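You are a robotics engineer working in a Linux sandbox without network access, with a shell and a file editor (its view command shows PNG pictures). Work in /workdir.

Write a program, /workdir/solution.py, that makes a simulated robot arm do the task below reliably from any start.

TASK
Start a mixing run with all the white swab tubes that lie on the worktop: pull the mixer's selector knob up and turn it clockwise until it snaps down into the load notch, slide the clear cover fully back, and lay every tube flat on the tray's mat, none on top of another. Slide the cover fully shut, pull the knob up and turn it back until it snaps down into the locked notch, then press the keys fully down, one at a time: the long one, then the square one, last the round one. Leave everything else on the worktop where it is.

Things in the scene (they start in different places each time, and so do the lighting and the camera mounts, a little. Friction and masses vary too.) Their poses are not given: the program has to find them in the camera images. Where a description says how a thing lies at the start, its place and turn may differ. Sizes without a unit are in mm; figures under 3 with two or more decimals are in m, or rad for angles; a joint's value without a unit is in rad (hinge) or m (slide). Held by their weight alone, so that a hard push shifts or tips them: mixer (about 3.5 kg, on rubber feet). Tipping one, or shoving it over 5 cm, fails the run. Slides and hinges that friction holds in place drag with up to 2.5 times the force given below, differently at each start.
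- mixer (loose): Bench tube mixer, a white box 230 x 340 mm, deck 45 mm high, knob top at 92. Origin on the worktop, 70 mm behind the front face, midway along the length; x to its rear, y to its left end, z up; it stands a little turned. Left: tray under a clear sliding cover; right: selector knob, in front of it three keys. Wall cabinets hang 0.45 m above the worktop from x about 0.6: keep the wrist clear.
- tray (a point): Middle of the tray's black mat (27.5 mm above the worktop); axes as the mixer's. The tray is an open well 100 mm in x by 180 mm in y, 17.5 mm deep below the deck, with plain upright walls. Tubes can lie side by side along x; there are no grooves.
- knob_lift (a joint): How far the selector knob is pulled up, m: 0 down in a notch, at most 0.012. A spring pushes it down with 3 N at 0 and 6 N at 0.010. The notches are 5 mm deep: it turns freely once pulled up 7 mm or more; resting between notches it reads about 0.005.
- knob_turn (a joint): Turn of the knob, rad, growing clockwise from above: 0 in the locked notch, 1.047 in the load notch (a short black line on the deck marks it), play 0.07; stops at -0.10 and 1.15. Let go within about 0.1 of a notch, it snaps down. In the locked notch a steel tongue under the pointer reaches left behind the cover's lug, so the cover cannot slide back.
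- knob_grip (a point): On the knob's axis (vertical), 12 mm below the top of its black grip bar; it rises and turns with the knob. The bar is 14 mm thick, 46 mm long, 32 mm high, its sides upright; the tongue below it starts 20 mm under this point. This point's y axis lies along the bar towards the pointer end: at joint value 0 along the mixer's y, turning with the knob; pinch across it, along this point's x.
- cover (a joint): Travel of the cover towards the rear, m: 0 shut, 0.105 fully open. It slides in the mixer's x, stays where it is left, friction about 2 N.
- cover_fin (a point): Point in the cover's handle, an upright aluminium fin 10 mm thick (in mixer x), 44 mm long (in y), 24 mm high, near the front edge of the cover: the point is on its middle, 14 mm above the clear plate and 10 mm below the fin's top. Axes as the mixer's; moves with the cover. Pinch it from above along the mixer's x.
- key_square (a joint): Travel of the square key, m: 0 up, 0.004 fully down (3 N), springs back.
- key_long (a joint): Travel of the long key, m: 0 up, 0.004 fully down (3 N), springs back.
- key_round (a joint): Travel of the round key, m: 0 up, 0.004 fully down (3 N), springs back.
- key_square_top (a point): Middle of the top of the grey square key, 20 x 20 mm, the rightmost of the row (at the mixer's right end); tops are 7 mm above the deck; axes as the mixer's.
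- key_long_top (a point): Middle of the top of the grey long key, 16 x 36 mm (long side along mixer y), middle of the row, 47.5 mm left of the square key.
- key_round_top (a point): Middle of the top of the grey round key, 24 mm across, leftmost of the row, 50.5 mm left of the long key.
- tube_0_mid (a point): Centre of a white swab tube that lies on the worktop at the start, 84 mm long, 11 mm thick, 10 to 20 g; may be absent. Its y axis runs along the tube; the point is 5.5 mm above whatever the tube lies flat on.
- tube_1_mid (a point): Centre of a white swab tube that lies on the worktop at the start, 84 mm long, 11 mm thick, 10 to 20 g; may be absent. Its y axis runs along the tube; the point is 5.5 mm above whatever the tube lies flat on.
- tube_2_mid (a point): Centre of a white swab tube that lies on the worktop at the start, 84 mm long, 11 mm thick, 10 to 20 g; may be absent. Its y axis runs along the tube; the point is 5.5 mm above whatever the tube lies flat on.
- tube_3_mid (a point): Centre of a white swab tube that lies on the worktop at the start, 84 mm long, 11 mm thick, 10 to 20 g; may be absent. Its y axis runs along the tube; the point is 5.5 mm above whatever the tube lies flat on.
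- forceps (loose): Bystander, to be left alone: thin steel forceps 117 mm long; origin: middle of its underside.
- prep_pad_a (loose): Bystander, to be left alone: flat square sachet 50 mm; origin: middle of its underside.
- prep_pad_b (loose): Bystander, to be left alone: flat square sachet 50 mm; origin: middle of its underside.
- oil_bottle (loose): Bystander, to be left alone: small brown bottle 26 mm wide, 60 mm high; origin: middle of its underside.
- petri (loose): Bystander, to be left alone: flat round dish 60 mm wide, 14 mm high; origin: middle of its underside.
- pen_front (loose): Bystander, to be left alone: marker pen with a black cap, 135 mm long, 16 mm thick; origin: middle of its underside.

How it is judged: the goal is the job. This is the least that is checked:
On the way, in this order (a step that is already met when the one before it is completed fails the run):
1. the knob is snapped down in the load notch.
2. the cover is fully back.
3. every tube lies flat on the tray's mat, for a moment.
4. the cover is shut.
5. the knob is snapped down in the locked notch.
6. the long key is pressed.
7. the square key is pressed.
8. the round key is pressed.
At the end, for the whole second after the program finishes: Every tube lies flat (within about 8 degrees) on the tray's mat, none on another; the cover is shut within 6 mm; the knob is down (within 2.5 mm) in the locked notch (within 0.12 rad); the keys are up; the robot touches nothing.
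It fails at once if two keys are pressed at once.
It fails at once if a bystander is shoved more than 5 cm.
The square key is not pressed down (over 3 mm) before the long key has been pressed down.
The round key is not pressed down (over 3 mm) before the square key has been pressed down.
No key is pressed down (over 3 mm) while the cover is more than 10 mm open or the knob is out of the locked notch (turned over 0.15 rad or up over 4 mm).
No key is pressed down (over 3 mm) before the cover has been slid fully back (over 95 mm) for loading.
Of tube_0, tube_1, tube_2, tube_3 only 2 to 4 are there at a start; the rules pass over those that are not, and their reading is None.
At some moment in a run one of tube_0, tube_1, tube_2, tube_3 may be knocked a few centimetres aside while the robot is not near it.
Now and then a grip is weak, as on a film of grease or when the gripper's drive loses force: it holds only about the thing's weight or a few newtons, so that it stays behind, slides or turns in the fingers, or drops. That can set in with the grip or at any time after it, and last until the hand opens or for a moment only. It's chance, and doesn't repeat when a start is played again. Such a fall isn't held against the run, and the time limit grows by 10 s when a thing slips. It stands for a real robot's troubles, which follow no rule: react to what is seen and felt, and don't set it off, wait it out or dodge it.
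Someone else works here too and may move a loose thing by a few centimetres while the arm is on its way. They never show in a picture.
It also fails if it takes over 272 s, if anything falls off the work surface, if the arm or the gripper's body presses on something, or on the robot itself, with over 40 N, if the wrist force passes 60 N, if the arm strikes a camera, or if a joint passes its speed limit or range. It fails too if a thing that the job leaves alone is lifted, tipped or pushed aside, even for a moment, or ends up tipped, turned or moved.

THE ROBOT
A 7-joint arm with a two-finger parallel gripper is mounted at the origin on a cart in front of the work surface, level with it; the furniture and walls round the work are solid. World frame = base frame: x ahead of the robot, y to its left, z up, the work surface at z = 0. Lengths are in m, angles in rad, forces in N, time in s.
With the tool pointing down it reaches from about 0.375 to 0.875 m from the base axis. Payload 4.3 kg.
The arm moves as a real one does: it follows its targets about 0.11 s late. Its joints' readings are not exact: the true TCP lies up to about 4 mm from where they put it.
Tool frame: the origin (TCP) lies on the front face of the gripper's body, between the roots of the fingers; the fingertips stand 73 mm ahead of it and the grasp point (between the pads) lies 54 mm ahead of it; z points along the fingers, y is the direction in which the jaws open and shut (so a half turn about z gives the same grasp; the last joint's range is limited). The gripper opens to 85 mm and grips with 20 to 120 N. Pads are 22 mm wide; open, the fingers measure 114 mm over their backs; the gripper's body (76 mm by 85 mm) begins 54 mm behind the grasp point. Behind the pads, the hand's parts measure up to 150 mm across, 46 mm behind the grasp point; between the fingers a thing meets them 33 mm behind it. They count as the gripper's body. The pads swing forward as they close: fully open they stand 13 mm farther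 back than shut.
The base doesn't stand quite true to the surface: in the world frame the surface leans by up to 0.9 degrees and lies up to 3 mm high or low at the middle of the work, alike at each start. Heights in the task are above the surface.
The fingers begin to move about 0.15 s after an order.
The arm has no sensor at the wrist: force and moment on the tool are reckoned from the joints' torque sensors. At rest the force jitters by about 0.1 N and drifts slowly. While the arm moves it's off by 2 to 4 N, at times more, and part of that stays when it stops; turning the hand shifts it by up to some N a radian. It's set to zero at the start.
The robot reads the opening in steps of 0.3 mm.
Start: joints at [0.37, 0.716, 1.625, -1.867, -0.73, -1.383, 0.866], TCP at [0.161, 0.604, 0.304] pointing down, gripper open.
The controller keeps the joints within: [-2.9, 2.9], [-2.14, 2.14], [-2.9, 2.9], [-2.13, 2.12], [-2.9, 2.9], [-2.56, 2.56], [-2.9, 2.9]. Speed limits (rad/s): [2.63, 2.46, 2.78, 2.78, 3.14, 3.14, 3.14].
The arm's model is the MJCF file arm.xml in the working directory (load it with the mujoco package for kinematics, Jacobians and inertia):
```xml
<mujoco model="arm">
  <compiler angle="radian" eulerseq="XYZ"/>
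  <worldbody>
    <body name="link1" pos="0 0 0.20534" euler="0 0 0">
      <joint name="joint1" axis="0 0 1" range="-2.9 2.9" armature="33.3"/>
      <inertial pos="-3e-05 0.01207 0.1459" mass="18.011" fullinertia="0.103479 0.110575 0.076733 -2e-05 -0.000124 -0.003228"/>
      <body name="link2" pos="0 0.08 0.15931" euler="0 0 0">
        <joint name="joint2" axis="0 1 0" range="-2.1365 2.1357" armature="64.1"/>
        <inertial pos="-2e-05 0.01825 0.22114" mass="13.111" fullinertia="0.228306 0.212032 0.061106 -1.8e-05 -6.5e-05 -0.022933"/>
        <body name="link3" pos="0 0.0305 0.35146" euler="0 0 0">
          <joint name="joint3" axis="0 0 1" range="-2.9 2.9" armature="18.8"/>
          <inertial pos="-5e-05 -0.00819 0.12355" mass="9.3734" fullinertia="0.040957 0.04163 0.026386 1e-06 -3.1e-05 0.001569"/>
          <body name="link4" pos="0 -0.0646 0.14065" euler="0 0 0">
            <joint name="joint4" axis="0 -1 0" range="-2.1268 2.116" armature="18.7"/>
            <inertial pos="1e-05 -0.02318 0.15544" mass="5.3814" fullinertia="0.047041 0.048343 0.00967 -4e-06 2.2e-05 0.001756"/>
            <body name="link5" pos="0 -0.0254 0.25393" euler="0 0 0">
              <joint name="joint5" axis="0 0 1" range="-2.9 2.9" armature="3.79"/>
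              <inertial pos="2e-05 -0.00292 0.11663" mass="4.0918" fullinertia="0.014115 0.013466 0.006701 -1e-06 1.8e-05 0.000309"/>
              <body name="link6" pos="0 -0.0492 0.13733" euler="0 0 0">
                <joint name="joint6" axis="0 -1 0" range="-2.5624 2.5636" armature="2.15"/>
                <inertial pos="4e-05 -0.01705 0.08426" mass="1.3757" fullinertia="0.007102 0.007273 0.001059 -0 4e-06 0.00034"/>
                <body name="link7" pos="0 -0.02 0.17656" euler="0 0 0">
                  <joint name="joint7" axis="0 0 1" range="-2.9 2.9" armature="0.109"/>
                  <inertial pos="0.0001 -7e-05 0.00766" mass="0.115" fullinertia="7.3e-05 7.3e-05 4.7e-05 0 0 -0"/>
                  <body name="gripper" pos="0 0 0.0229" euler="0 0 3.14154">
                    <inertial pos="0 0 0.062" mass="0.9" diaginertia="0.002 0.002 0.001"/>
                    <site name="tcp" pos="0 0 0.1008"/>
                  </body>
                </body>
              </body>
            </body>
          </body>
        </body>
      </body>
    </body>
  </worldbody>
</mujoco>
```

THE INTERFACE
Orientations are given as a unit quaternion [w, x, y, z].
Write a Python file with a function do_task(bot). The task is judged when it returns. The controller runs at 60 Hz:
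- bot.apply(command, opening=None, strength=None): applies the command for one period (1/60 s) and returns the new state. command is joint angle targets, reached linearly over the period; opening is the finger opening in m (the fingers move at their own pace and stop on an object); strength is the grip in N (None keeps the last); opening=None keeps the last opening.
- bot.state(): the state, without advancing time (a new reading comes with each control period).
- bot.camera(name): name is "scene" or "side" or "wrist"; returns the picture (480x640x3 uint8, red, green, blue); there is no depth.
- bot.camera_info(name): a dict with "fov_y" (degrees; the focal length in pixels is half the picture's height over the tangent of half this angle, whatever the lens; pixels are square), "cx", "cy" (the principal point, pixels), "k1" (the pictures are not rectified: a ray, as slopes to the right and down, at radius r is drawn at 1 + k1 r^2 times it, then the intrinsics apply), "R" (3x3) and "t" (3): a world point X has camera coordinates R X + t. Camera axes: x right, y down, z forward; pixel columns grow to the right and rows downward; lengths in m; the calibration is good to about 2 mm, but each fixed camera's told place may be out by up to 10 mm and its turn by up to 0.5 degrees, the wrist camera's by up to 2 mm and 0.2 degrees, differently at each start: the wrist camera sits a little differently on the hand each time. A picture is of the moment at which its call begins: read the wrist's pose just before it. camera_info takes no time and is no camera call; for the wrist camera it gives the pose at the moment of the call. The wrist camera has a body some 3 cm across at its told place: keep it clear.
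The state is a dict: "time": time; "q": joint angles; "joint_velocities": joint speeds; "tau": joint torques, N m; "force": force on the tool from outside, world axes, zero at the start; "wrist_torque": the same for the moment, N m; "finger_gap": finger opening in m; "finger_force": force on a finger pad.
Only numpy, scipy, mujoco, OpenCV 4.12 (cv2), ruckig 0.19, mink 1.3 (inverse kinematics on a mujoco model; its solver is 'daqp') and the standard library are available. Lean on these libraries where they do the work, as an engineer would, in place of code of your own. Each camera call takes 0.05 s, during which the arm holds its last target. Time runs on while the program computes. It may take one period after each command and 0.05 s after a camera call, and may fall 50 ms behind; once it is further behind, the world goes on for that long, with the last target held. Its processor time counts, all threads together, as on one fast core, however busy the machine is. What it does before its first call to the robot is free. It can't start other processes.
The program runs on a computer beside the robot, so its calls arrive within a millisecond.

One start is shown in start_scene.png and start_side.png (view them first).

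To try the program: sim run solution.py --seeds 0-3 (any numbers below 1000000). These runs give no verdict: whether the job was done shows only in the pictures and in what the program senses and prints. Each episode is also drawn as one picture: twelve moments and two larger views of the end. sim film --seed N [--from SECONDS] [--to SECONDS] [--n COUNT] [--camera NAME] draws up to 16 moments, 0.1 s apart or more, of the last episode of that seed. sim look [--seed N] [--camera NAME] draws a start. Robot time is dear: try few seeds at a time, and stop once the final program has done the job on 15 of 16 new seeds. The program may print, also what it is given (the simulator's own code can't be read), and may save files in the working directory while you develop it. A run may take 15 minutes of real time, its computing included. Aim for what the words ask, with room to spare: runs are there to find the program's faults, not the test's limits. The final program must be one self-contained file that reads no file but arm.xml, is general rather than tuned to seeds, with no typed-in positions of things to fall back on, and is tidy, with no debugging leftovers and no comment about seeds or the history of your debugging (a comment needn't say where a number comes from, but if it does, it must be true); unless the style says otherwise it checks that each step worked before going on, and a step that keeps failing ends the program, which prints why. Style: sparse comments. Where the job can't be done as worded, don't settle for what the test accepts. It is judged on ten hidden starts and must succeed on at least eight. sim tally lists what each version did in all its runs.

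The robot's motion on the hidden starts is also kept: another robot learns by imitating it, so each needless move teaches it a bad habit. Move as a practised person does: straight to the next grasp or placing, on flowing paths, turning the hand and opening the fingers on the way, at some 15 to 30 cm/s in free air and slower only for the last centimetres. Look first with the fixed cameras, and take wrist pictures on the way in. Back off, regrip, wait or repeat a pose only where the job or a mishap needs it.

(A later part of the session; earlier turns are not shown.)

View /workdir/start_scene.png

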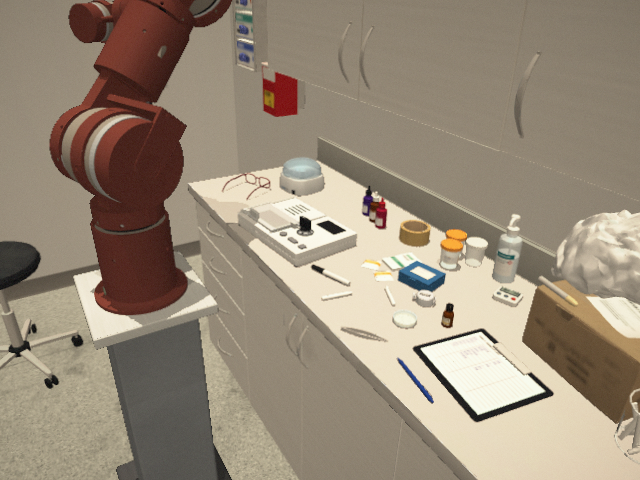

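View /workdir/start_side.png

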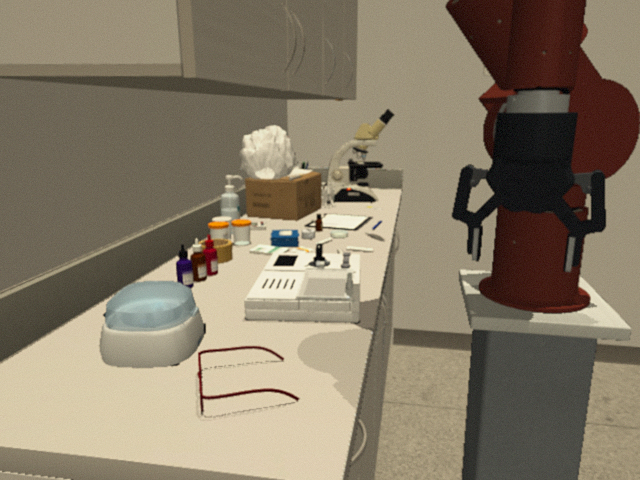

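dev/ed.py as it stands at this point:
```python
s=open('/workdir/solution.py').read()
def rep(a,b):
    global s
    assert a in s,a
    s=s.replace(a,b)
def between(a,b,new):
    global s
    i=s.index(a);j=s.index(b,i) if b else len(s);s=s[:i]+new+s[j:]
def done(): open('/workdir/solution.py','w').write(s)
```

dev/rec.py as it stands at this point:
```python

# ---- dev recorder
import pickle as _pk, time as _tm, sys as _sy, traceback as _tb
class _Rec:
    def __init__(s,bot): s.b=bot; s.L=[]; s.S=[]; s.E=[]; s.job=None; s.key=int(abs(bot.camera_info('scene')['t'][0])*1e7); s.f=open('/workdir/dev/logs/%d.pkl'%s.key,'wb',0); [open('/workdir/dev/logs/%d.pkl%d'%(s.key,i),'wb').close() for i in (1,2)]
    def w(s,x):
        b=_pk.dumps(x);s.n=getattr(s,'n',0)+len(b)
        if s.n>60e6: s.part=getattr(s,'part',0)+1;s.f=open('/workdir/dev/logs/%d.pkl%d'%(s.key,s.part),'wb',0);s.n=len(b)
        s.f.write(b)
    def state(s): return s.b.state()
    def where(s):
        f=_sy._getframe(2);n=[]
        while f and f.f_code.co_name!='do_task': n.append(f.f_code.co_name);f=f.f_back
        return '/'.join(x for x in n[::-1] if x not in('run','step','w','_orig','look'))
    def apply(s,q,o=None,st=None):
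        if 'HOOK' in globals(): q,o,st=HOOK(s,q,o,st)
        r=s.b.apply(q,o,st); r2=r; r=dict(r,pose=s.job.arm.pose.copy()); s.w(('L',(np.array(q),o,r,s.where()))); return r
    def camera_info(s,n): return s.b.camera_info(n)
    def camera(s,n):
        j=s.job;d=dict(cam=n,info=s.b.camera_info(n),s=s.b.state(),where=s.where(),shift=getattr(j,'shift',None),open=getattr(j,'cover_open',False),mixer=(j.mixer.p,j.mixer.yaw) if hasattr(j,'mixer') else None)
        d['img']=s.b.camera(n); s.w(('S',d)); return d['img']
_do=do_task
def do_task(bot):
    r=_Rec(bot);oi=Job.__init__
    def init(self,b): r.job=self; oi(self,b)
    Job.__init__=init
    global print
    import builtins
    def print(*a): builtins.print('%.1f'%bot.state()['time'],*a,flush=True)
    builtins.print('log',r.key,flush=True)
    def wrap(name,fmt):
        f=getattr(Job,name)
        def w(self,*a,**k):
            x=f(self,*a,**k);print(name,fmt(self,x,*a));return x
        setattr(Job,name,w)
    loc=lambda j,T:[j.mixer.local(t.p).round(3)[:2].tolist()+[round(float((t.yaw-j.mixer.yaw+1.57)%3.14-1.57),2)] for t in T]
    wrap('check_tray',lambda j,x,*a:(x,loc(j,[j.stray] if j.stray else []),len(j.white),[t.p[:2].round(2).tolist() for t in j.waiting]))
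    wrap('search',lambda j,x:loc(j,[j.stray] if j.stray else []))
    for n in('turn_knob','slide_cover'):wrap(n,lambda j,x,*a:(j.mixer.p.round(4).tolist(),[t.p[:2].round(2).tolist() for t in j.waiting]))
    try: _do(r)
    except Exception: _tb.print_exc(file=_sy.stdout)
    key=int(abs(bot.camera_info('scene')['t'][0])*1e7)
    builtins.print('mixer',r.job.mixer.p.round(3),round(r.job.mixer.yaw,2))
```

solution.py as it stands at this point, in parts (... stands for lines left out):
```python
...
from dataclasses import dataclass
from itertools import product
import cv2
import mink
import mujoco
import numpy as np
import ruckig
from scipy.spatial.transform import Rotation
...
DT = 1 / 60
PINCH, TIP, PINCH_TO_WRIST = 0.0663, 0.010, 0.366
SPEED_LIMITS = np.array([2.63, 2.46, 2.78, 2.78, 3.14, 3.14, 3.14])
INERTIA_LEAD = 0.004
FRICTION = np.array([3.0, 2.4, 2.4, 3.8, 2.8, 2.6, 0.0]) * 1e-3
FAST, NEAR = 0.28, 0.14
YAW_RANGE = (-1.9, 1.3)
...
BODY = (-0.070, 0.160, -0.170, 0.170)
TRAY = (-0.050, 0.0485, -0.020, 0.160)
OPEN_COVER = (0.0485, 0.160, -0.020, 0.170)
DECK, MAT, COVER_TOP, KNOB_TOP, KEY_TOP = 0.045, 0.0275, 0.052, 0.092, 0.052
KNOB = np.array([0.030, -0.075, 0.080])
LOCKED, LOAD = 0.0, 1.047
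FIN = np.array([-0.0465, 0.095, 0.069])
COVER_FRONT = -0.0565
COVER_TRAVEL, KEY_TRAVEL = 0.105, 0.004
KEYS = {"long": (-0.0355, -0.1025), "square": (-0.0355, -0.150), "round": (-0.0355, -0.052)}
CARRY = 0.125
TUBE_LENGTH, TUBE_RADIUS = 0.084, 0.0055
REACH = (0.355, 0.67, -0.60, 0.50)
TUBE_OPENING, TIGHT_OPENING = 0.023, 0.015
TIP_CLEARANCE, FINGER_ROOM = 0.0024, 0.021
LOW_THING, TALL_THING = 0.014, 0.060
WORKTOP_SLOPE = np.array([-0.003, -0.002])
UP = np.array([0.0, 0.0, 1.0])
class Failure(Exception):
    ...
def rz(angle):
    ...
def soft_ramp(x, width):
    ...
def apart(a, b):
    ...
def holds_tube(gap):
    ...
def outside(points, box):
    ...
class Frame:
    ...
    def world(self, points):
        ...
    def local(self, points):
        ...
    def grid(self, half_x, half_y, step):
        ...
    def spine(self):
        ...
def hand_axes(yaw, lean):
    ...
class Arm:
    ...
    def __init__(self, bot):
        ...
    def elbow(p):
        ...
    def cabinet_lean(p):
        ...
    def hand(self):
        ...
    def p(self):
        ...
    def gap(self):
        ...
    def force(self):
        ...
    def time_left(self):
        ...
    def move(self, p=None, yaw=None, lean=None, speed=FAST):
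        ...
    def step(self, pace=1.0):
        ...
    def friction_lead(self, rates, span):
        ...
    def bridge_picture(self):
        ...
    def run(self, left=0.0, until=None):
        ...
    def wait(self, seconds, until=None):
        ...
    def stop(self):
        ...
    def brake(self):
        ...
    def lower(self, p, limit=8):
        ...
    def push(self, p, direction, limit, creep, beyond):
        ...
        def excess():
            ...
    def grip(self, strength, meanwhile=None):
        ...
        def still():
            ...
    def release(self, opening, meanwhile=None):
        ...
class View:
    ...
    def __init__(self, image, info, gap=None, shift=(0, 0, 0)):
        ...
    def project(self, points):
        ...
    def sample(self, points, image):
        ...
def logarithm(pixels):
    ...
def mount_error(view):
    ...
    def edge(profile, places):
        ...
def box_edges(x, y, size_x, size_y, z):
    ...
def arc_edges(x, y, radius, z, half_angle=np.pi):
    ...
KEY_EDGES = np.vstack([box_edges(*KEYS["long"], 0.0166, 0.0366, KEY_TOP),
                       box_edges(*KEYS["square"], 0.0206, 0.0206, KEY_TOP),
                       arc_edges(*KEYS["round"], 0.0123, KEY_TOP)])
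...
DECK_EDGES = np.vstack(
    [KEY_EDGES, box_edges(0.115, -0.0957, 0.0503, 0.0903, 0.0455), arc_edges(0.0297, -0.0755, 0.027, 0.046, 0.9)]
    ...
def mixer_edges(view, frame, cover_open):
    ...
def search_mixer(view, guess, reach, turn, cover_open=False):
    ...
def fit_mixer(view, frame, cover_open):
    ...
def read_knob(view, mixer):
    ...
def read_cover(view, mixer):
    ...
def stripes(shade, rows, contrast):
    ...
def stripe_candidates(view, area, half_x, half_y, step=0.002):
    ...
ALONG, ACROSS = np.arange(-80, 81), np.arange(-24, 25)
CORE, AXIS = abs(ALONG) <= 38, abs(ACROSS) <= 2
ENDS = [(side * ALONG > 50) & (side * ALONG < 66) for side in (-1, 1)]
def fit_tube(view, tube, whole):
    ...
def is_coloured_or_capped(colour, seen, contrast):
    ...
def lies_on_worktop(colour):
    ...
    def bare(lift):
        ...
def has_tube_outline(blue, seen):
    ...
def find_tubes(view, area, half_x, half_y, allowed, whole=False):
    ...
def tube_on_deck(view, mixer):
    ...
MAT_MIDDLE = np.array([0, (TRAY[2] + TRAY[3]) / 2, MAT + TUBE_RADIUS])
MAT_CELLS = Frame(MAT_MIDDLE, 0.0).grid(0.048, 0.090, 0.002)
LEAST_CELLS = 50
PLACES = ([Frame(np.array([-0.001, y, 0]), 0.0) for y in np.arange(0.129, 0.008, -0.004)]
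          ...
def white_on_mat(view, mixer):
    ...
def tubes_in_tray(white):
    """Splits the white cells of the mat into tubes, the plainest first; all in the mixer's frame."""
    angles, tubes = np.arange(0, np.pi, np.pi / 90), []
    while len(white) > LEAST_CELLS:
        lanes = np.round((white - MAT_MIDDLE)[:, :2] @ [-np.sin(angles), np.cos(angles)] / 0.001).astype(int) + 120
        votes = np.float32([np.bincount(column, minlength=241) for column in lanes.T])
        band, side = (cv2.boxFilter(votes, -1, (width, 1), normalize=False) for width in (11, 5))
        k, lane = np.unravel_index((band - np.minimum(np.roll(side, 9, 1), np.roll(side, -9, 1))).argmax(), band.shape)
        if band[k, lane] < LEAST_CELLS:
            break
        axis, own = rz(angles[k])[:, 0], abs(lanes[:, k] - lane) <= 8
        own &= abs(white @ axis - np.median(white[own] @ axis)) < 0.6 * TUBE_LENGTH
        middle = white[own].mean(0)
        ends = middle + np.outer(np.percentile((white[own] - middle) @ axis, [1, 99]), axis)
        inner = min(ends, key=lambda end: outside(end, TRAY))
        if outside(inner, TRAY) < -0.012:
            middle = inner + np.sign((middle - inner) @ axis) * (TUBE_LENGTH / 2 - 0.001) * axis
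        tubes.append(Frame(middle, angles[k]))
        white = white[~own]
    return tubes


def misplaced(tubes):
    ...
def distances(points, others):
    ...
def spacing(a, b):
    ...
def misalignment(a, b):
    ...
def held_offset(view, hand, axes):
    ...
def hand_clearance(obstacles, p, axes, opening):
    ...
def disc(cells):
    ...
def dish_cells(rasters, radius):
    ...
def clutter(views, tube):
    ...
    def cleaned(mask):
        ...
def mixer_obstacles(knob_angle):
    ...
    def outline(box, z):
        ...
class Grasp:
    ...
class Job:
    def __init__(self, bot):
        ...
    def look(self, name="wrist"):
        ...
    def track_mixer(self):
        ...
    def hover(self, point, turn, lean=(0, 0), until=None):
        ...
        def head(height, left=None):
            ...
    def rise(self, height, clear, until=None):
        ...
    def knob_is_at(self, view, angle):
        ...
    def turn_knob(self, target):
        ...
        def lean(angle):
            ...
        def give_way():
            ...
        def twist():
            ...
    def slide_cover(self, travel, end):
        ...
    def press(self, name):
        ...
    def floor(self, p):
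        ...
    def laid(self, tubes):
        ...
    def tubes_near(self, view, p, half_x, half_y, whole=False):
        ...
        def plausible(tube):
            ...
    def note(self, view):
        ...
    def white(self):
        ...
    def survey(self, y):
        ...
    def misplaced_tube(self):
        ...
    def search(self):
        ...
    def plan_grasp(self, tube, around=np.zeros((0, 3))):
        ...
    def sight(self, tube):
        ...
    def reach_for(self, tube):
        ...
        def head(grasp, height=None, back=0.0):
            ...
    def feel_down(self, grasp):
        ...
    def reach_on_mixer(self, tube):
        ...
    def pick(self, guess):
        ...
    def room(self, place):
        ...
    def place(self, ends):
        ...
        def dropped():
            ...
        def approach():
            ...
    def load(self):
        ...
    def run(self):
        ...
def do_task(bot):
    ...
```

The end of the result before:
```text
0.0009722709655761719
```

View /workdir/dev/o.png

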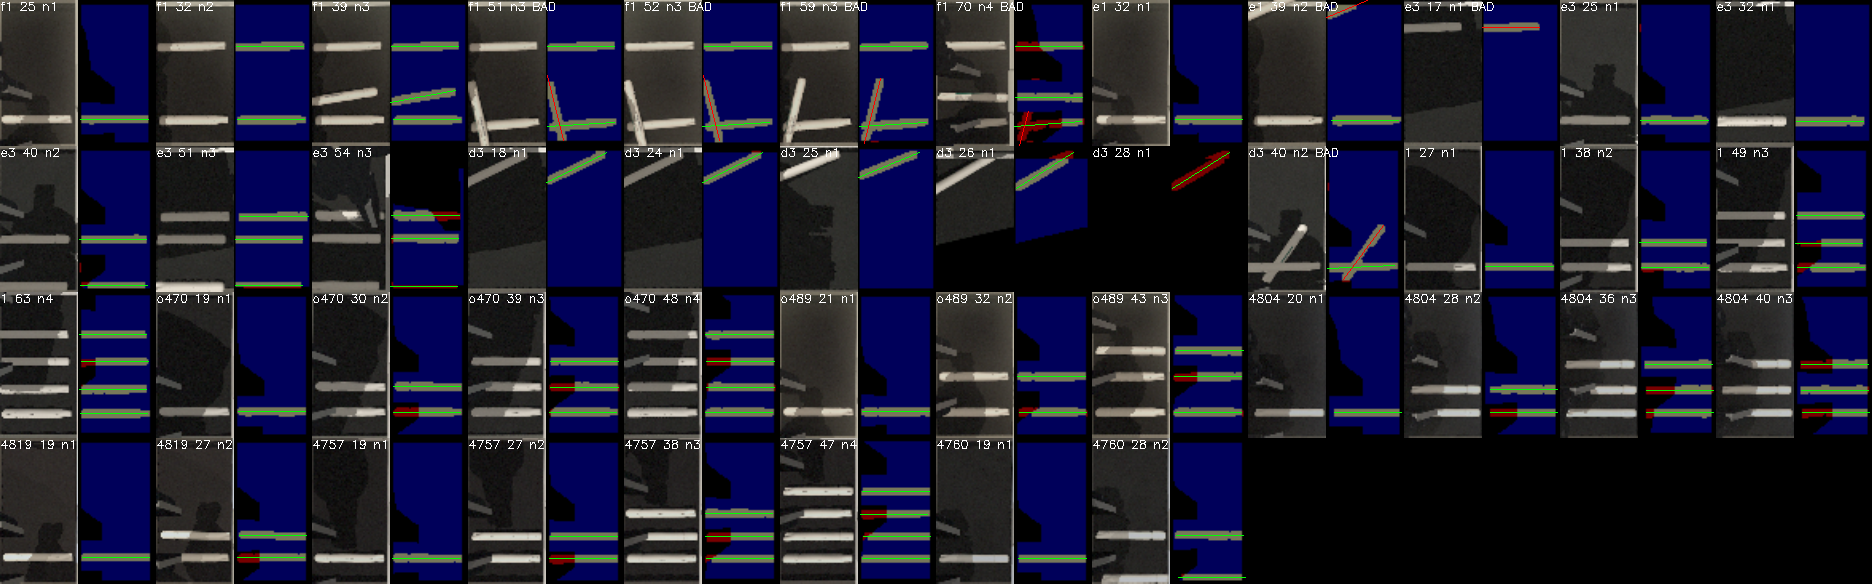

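```bash
cd /workdir/dev && python - <<'E'
from ed import *
rep("np.median(white[own] @ axis))",'np.quantile(white[own] @ axis, 0.5, method="lower"))');done()
s=open('rec.py').read()
import re
s=re.sub(r"    wrap\('check_tray'.*\n","    wrap('place',lambda j,x,*a:(x,[t.p[:2].round(3).tolist() for t in tubes_in_tray(j.white)],[t.p[:2].round(2).tolist() for t in j.waiting]))\n",s)
s=s.replace("loc(j,[j.stray] if j.stray else [])","loc(j,[x] if x else [])")
open('rec.py','w').write(s)
E
cat > mv.py <<'E'

_M=[('turn_knob/hover',(0.03,-0.02,0),0.08),('place',(-0.025,0.03,0),-0.1),('place',(0.03,0.025,0),0.1),('slide_cover/hover',(0.02,-0.03,0),0.05)]
_T=[0]
def HOOK(rec,q,o,st):
    j=rec.job
    if _M and hasattr(j,'loaded') and _M[0][0] in rec.where() and j.arm.state['time']>_T[0]:
        w,d,a=_M.pop(0);j.mixer=Frame(j.mixer.p+d,j.mixer.yaw+a);_T[0]=j.arm.state['time']+6;print('SHIFTED',w)
    return q,o,st
E
./go 7 dev/mv.py; ./go 100,107,119,131,139
```

```text
seed 7: ran (75.23 s, 0.17 s of it while the program computed)
  peaks (forces smoothed over 0.04 s; joint_speed as a share of its limit): {'wrist_N': 36.22, 'joint_speed': 0.48}; upsets: ['tube_1 knocked at 30.2 s']
  printed:
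    log 4866846
    0.3 SHIFTED turn_knob/hover
    6.8 turn_knob ([0.4619, 0.1619, 0.0004], [[0.55, -0.25], [0.46, -0.39], [0.49, -0.45], [0.46, -0.29]])
    11.0 slide_cover ([0.4608, 0.1626, 0.0004], [[0.55, -0.25], [0.46, -0.39], [0.49, -0.45], [0.46, -0.29]])
    15.1 SHIFTED place
    19.9 place (True, [[-0.002, 0.129]], [[0.46, -0.39], [0.49, -0.45], [0.46, -0.29]])
    23.9 SHIFTED place
    28.5 place (True, [[-0.001, 0.129], [0.015, 0.097]], [[0.46, -0.39], [0.49, -0.45], [0.45, -0.3]])
    29.4 a tube does not lie flat; laying it anew
    38.5 place (True, [[-0.0, 0.129], [0.007, 0.096]], [[0.43, -0.41], [0.49, -0.45], [0.45, -0.3]])
    42.5 no tube here after all
    53.0 place (True, [[-0.001, 0.129], [-0.001, 0.064], [0.009, 0.098]], [[0.49, -0.46]])
    62.5 place (True, [[-0.002, 0.129], [-0.002, 0.032], [-0.001, 0.064], [0.009, 0.101]], [])
    62.5 SHIFTED slide_cover/hover
    66.5 the cover is not at its stop; trying again
    69.2 the cover is not at its stop; trying again
    71.7 the cover is not at its stop; trying again
    73.9 the cover is not at its stop; trying again
    73.9 Stopped: the cover does not reach its stop.
    mixer [0.451 0.157 0.001] 0.14
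seed 7 drawn, picture: /workdir/pics/film_32_7.png
1 run
seed 100: ran (58.49 s, 0.17 s of it while the program computed)
  peaks (forces smoothed over 0.04 s; joint_speed as a share of its limit): {'wrist_N': 30.53, 'joint_speed': 0.52}; upsets: ['tube_2 knocked at 7.9 s']
  printed:
    log 4805386
    6.8 turn_knob ([0.4661, 0.1728, 0.0002], [[0.55, -0.32], [0.49, -0.1], [0.47, -0.24]])
    11.0 slide_cover ([0.465, 0.1718, 0.0002], [[0.55, -0.32], [0.49, -0.1], [0.47, -0.24]])
    20.3 place (True, [[-0.002, 0.128]], [[0.47, -0.24], [0.55, -0.32]])
    29.7 place (True, [[-0.003, 0.097], [0.001, 0.129]], [[0.55, -0.32]])
    39.3 place (True, [[-0.002, 0.129], [-0.002, 0.064], [-0.001, 0.098]], [])
    44.2 slide_cover ([0.4656, 0.1727, -0.0002], [])
    49.2 turn_knob ([0.4668, 0.1734, 0.0003], [])
    mixer [ 0.466  0.174 -0.   ] 0.07
seed 107: stopped at 61.92 s: the arm or the gripper's body pressed on something with over 40 N (arm wrist1 on wall_cabinet_c11) (61.92 s, 0.28 s of it while the program computed)
  peaks (forces smoothed over 0.04 s; joint_speed as a share of its limit): {'wrist_N': 20.77, 'joint_speed': 0.5}; upsets: ['tube_1 knocked at 49.7 s']
  printed:
    log 4871453
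    6.9 turn_knob ([0.4661, 0.1807, 0.0005], [[0.43, -0.39], [0.52, -0.13], [0.41, -0.16], [0.49, -0.35]])
    11.1 slide_cover ([0.4647, 0.1811, -0.0], [[0.43, -0.39], [0.52, -0.13], [0.41, -0.16], [0.49, -0.35]])
    18.8 place (True, [[-0.002, 0.128]], [[0.43, -0.39], [0.41, -0.16], [0.49, -0.34]])
    26.4 place (True, [[-0.002, 0.129], [-0.001, 0.096]], [[0.43, -0.39], [0.49, -0.35]])
    35.0 place (True, [[-0.002, 0.129], [-0.001, 0.097], [0.001, 0.064]], [[0.43, -0.39]])
    43.8 place (True, [[-0.001, 0.097], [-0.0, 0.065], [-0.001, 0.129], [-0.003, 0.033]], [[0.38, -0.44]])
    48.0 place (False, [[-0.001, 0.097], [-0.0, 0.065], [-0.001, 0.129], [-0.003, 0.033]], [])
    48.0 the tube got away; looking for it
    49.0 search [[0.023, -0.405, 0.57]]
    52.1 the tube got away; looking for it
    60.9 search [[0.163, -0.143, 0.85]]
seed 119: stopped at 23.14 s: the force at the wrist passed 60 N (23.14 s, 0.17 s of it while the program computed)
  peaks (forces smoothed over 0.04 s; joint_speed as a share of its limit): {'wrist_N': 67.26, 'joint_speed': 0.46}; upsets: ['mixer was moved 27 mm at 2.3 s']
  printed:
    log 4775157
    7.0 turn_knob ([0.435, 0.0821, 0.0006], [[0.44, -0.3], [0.52, -0.35]])
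    11.2 slide_cover ([0.4341, 0.0833, -0.0], [[0.44, -0.3], [0.52, -0.35]])
    19.8 place (True, [[-0.001, 0.129]], [[0.52, -0.35]])
seed 131: ran (58.4 s, 0.18 s of it while the program computed)
  peaks (forces smoothed over 0.04 s; joint_speed as a share of its limit): {'wrist_N': 20.66, 'joint_speed': 0.47}
  printed:
    log 4749319
    7.0 turn_knob ([0.4632, 0.1158, 0.0004], [[0.51, -0.3], [0.45, -0.25], [0.45, -0.14]])
    11.2 slide_cover ([0.4617, 0.117, 0.0003], [[0.51, -0.3], [0.45, -0.25], [0.45, -0.14]])
    19.7 place (True, [[-0.003, 0.13]], [[0.45, -0.25], [0.51, -0.3]])
    28.8 place (True, [[-0.002, 0.096], [-0.001, 0.13]], [[0.51, -0.3]])
    38.0 place (True, [[-0.002, 0.131], [-0.001, 0.096], [-0.004, 0.064]], [])
    42.9 slide_cover ([0.4629, 0.1152, -0.0001], [])
    47.9 turn_knob ([0.4623, 0.1152, 0.0007], [])
    mixer [0.462 0.115 0.   ] 0.18
seed 139: ran (63.45 s, 0.17 s of it while the program computed)
  peaks (forces smoothed over 0.04 s; joint_speed as a share of its limit): {'wrist_N': 20.44, 'joint_speed': 0.44}; upsets: ['tube_3 knocked at 30.7 s']
  printed:
    log 4844018
    6.8 turn_knob ([0.4607, 0.1748, 0.0004], [[0.48, -0.36], [0.44, -0.13], [0.52, -0.29], [0.55, -0.17]])
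    11.0 slide_cover ([0.4593, 0.1758, 0.0006], [[0.48, -0.36], [0.44, -0.13], [0.52, -0.29], [0.55, -0.17]])
    19.1 place (True, [[-0.002, 0.128]], [[0.48, -0.36], [0.52, -0.3], [0.55, -0.17]])
    26.9 place (True, [[-0.003, 0.128], [-0.002, 0.096]], [[0.48, -0.36], [0.52, -0.3]])
    35.3 place (True, [[-0.003, 0.097], [-0.001, 0.064], [0.005, 0.11]], [[0.48, -0.36]])
    43.9 place (True, [[-0.002, 0.065], [-0.001, 0.097], [-0.001, 0.032], [0.005, 0.11]], [])
    48.8 slide_cover ([0.4596, 0.1752, 0.0007], [])
    53.8 turn_knob ([0.4614, 0.1751, 0.0002], [])
    mixer [0.461 0.175 0.001] 0.07
seed 100 drawn, picture: /workdir/pics/film_37_100.png
seed 107 drawn, picture: /workdir/pics/film_37_107.png
seed 119 drawn, picture: /workdir/pics/film_37_119.png
seed 131 drawn, picture: /workdir/pics/film_37_131.png
seed 139 drawn, picture: /workdir/pics/film_37_139.png
5 run
```

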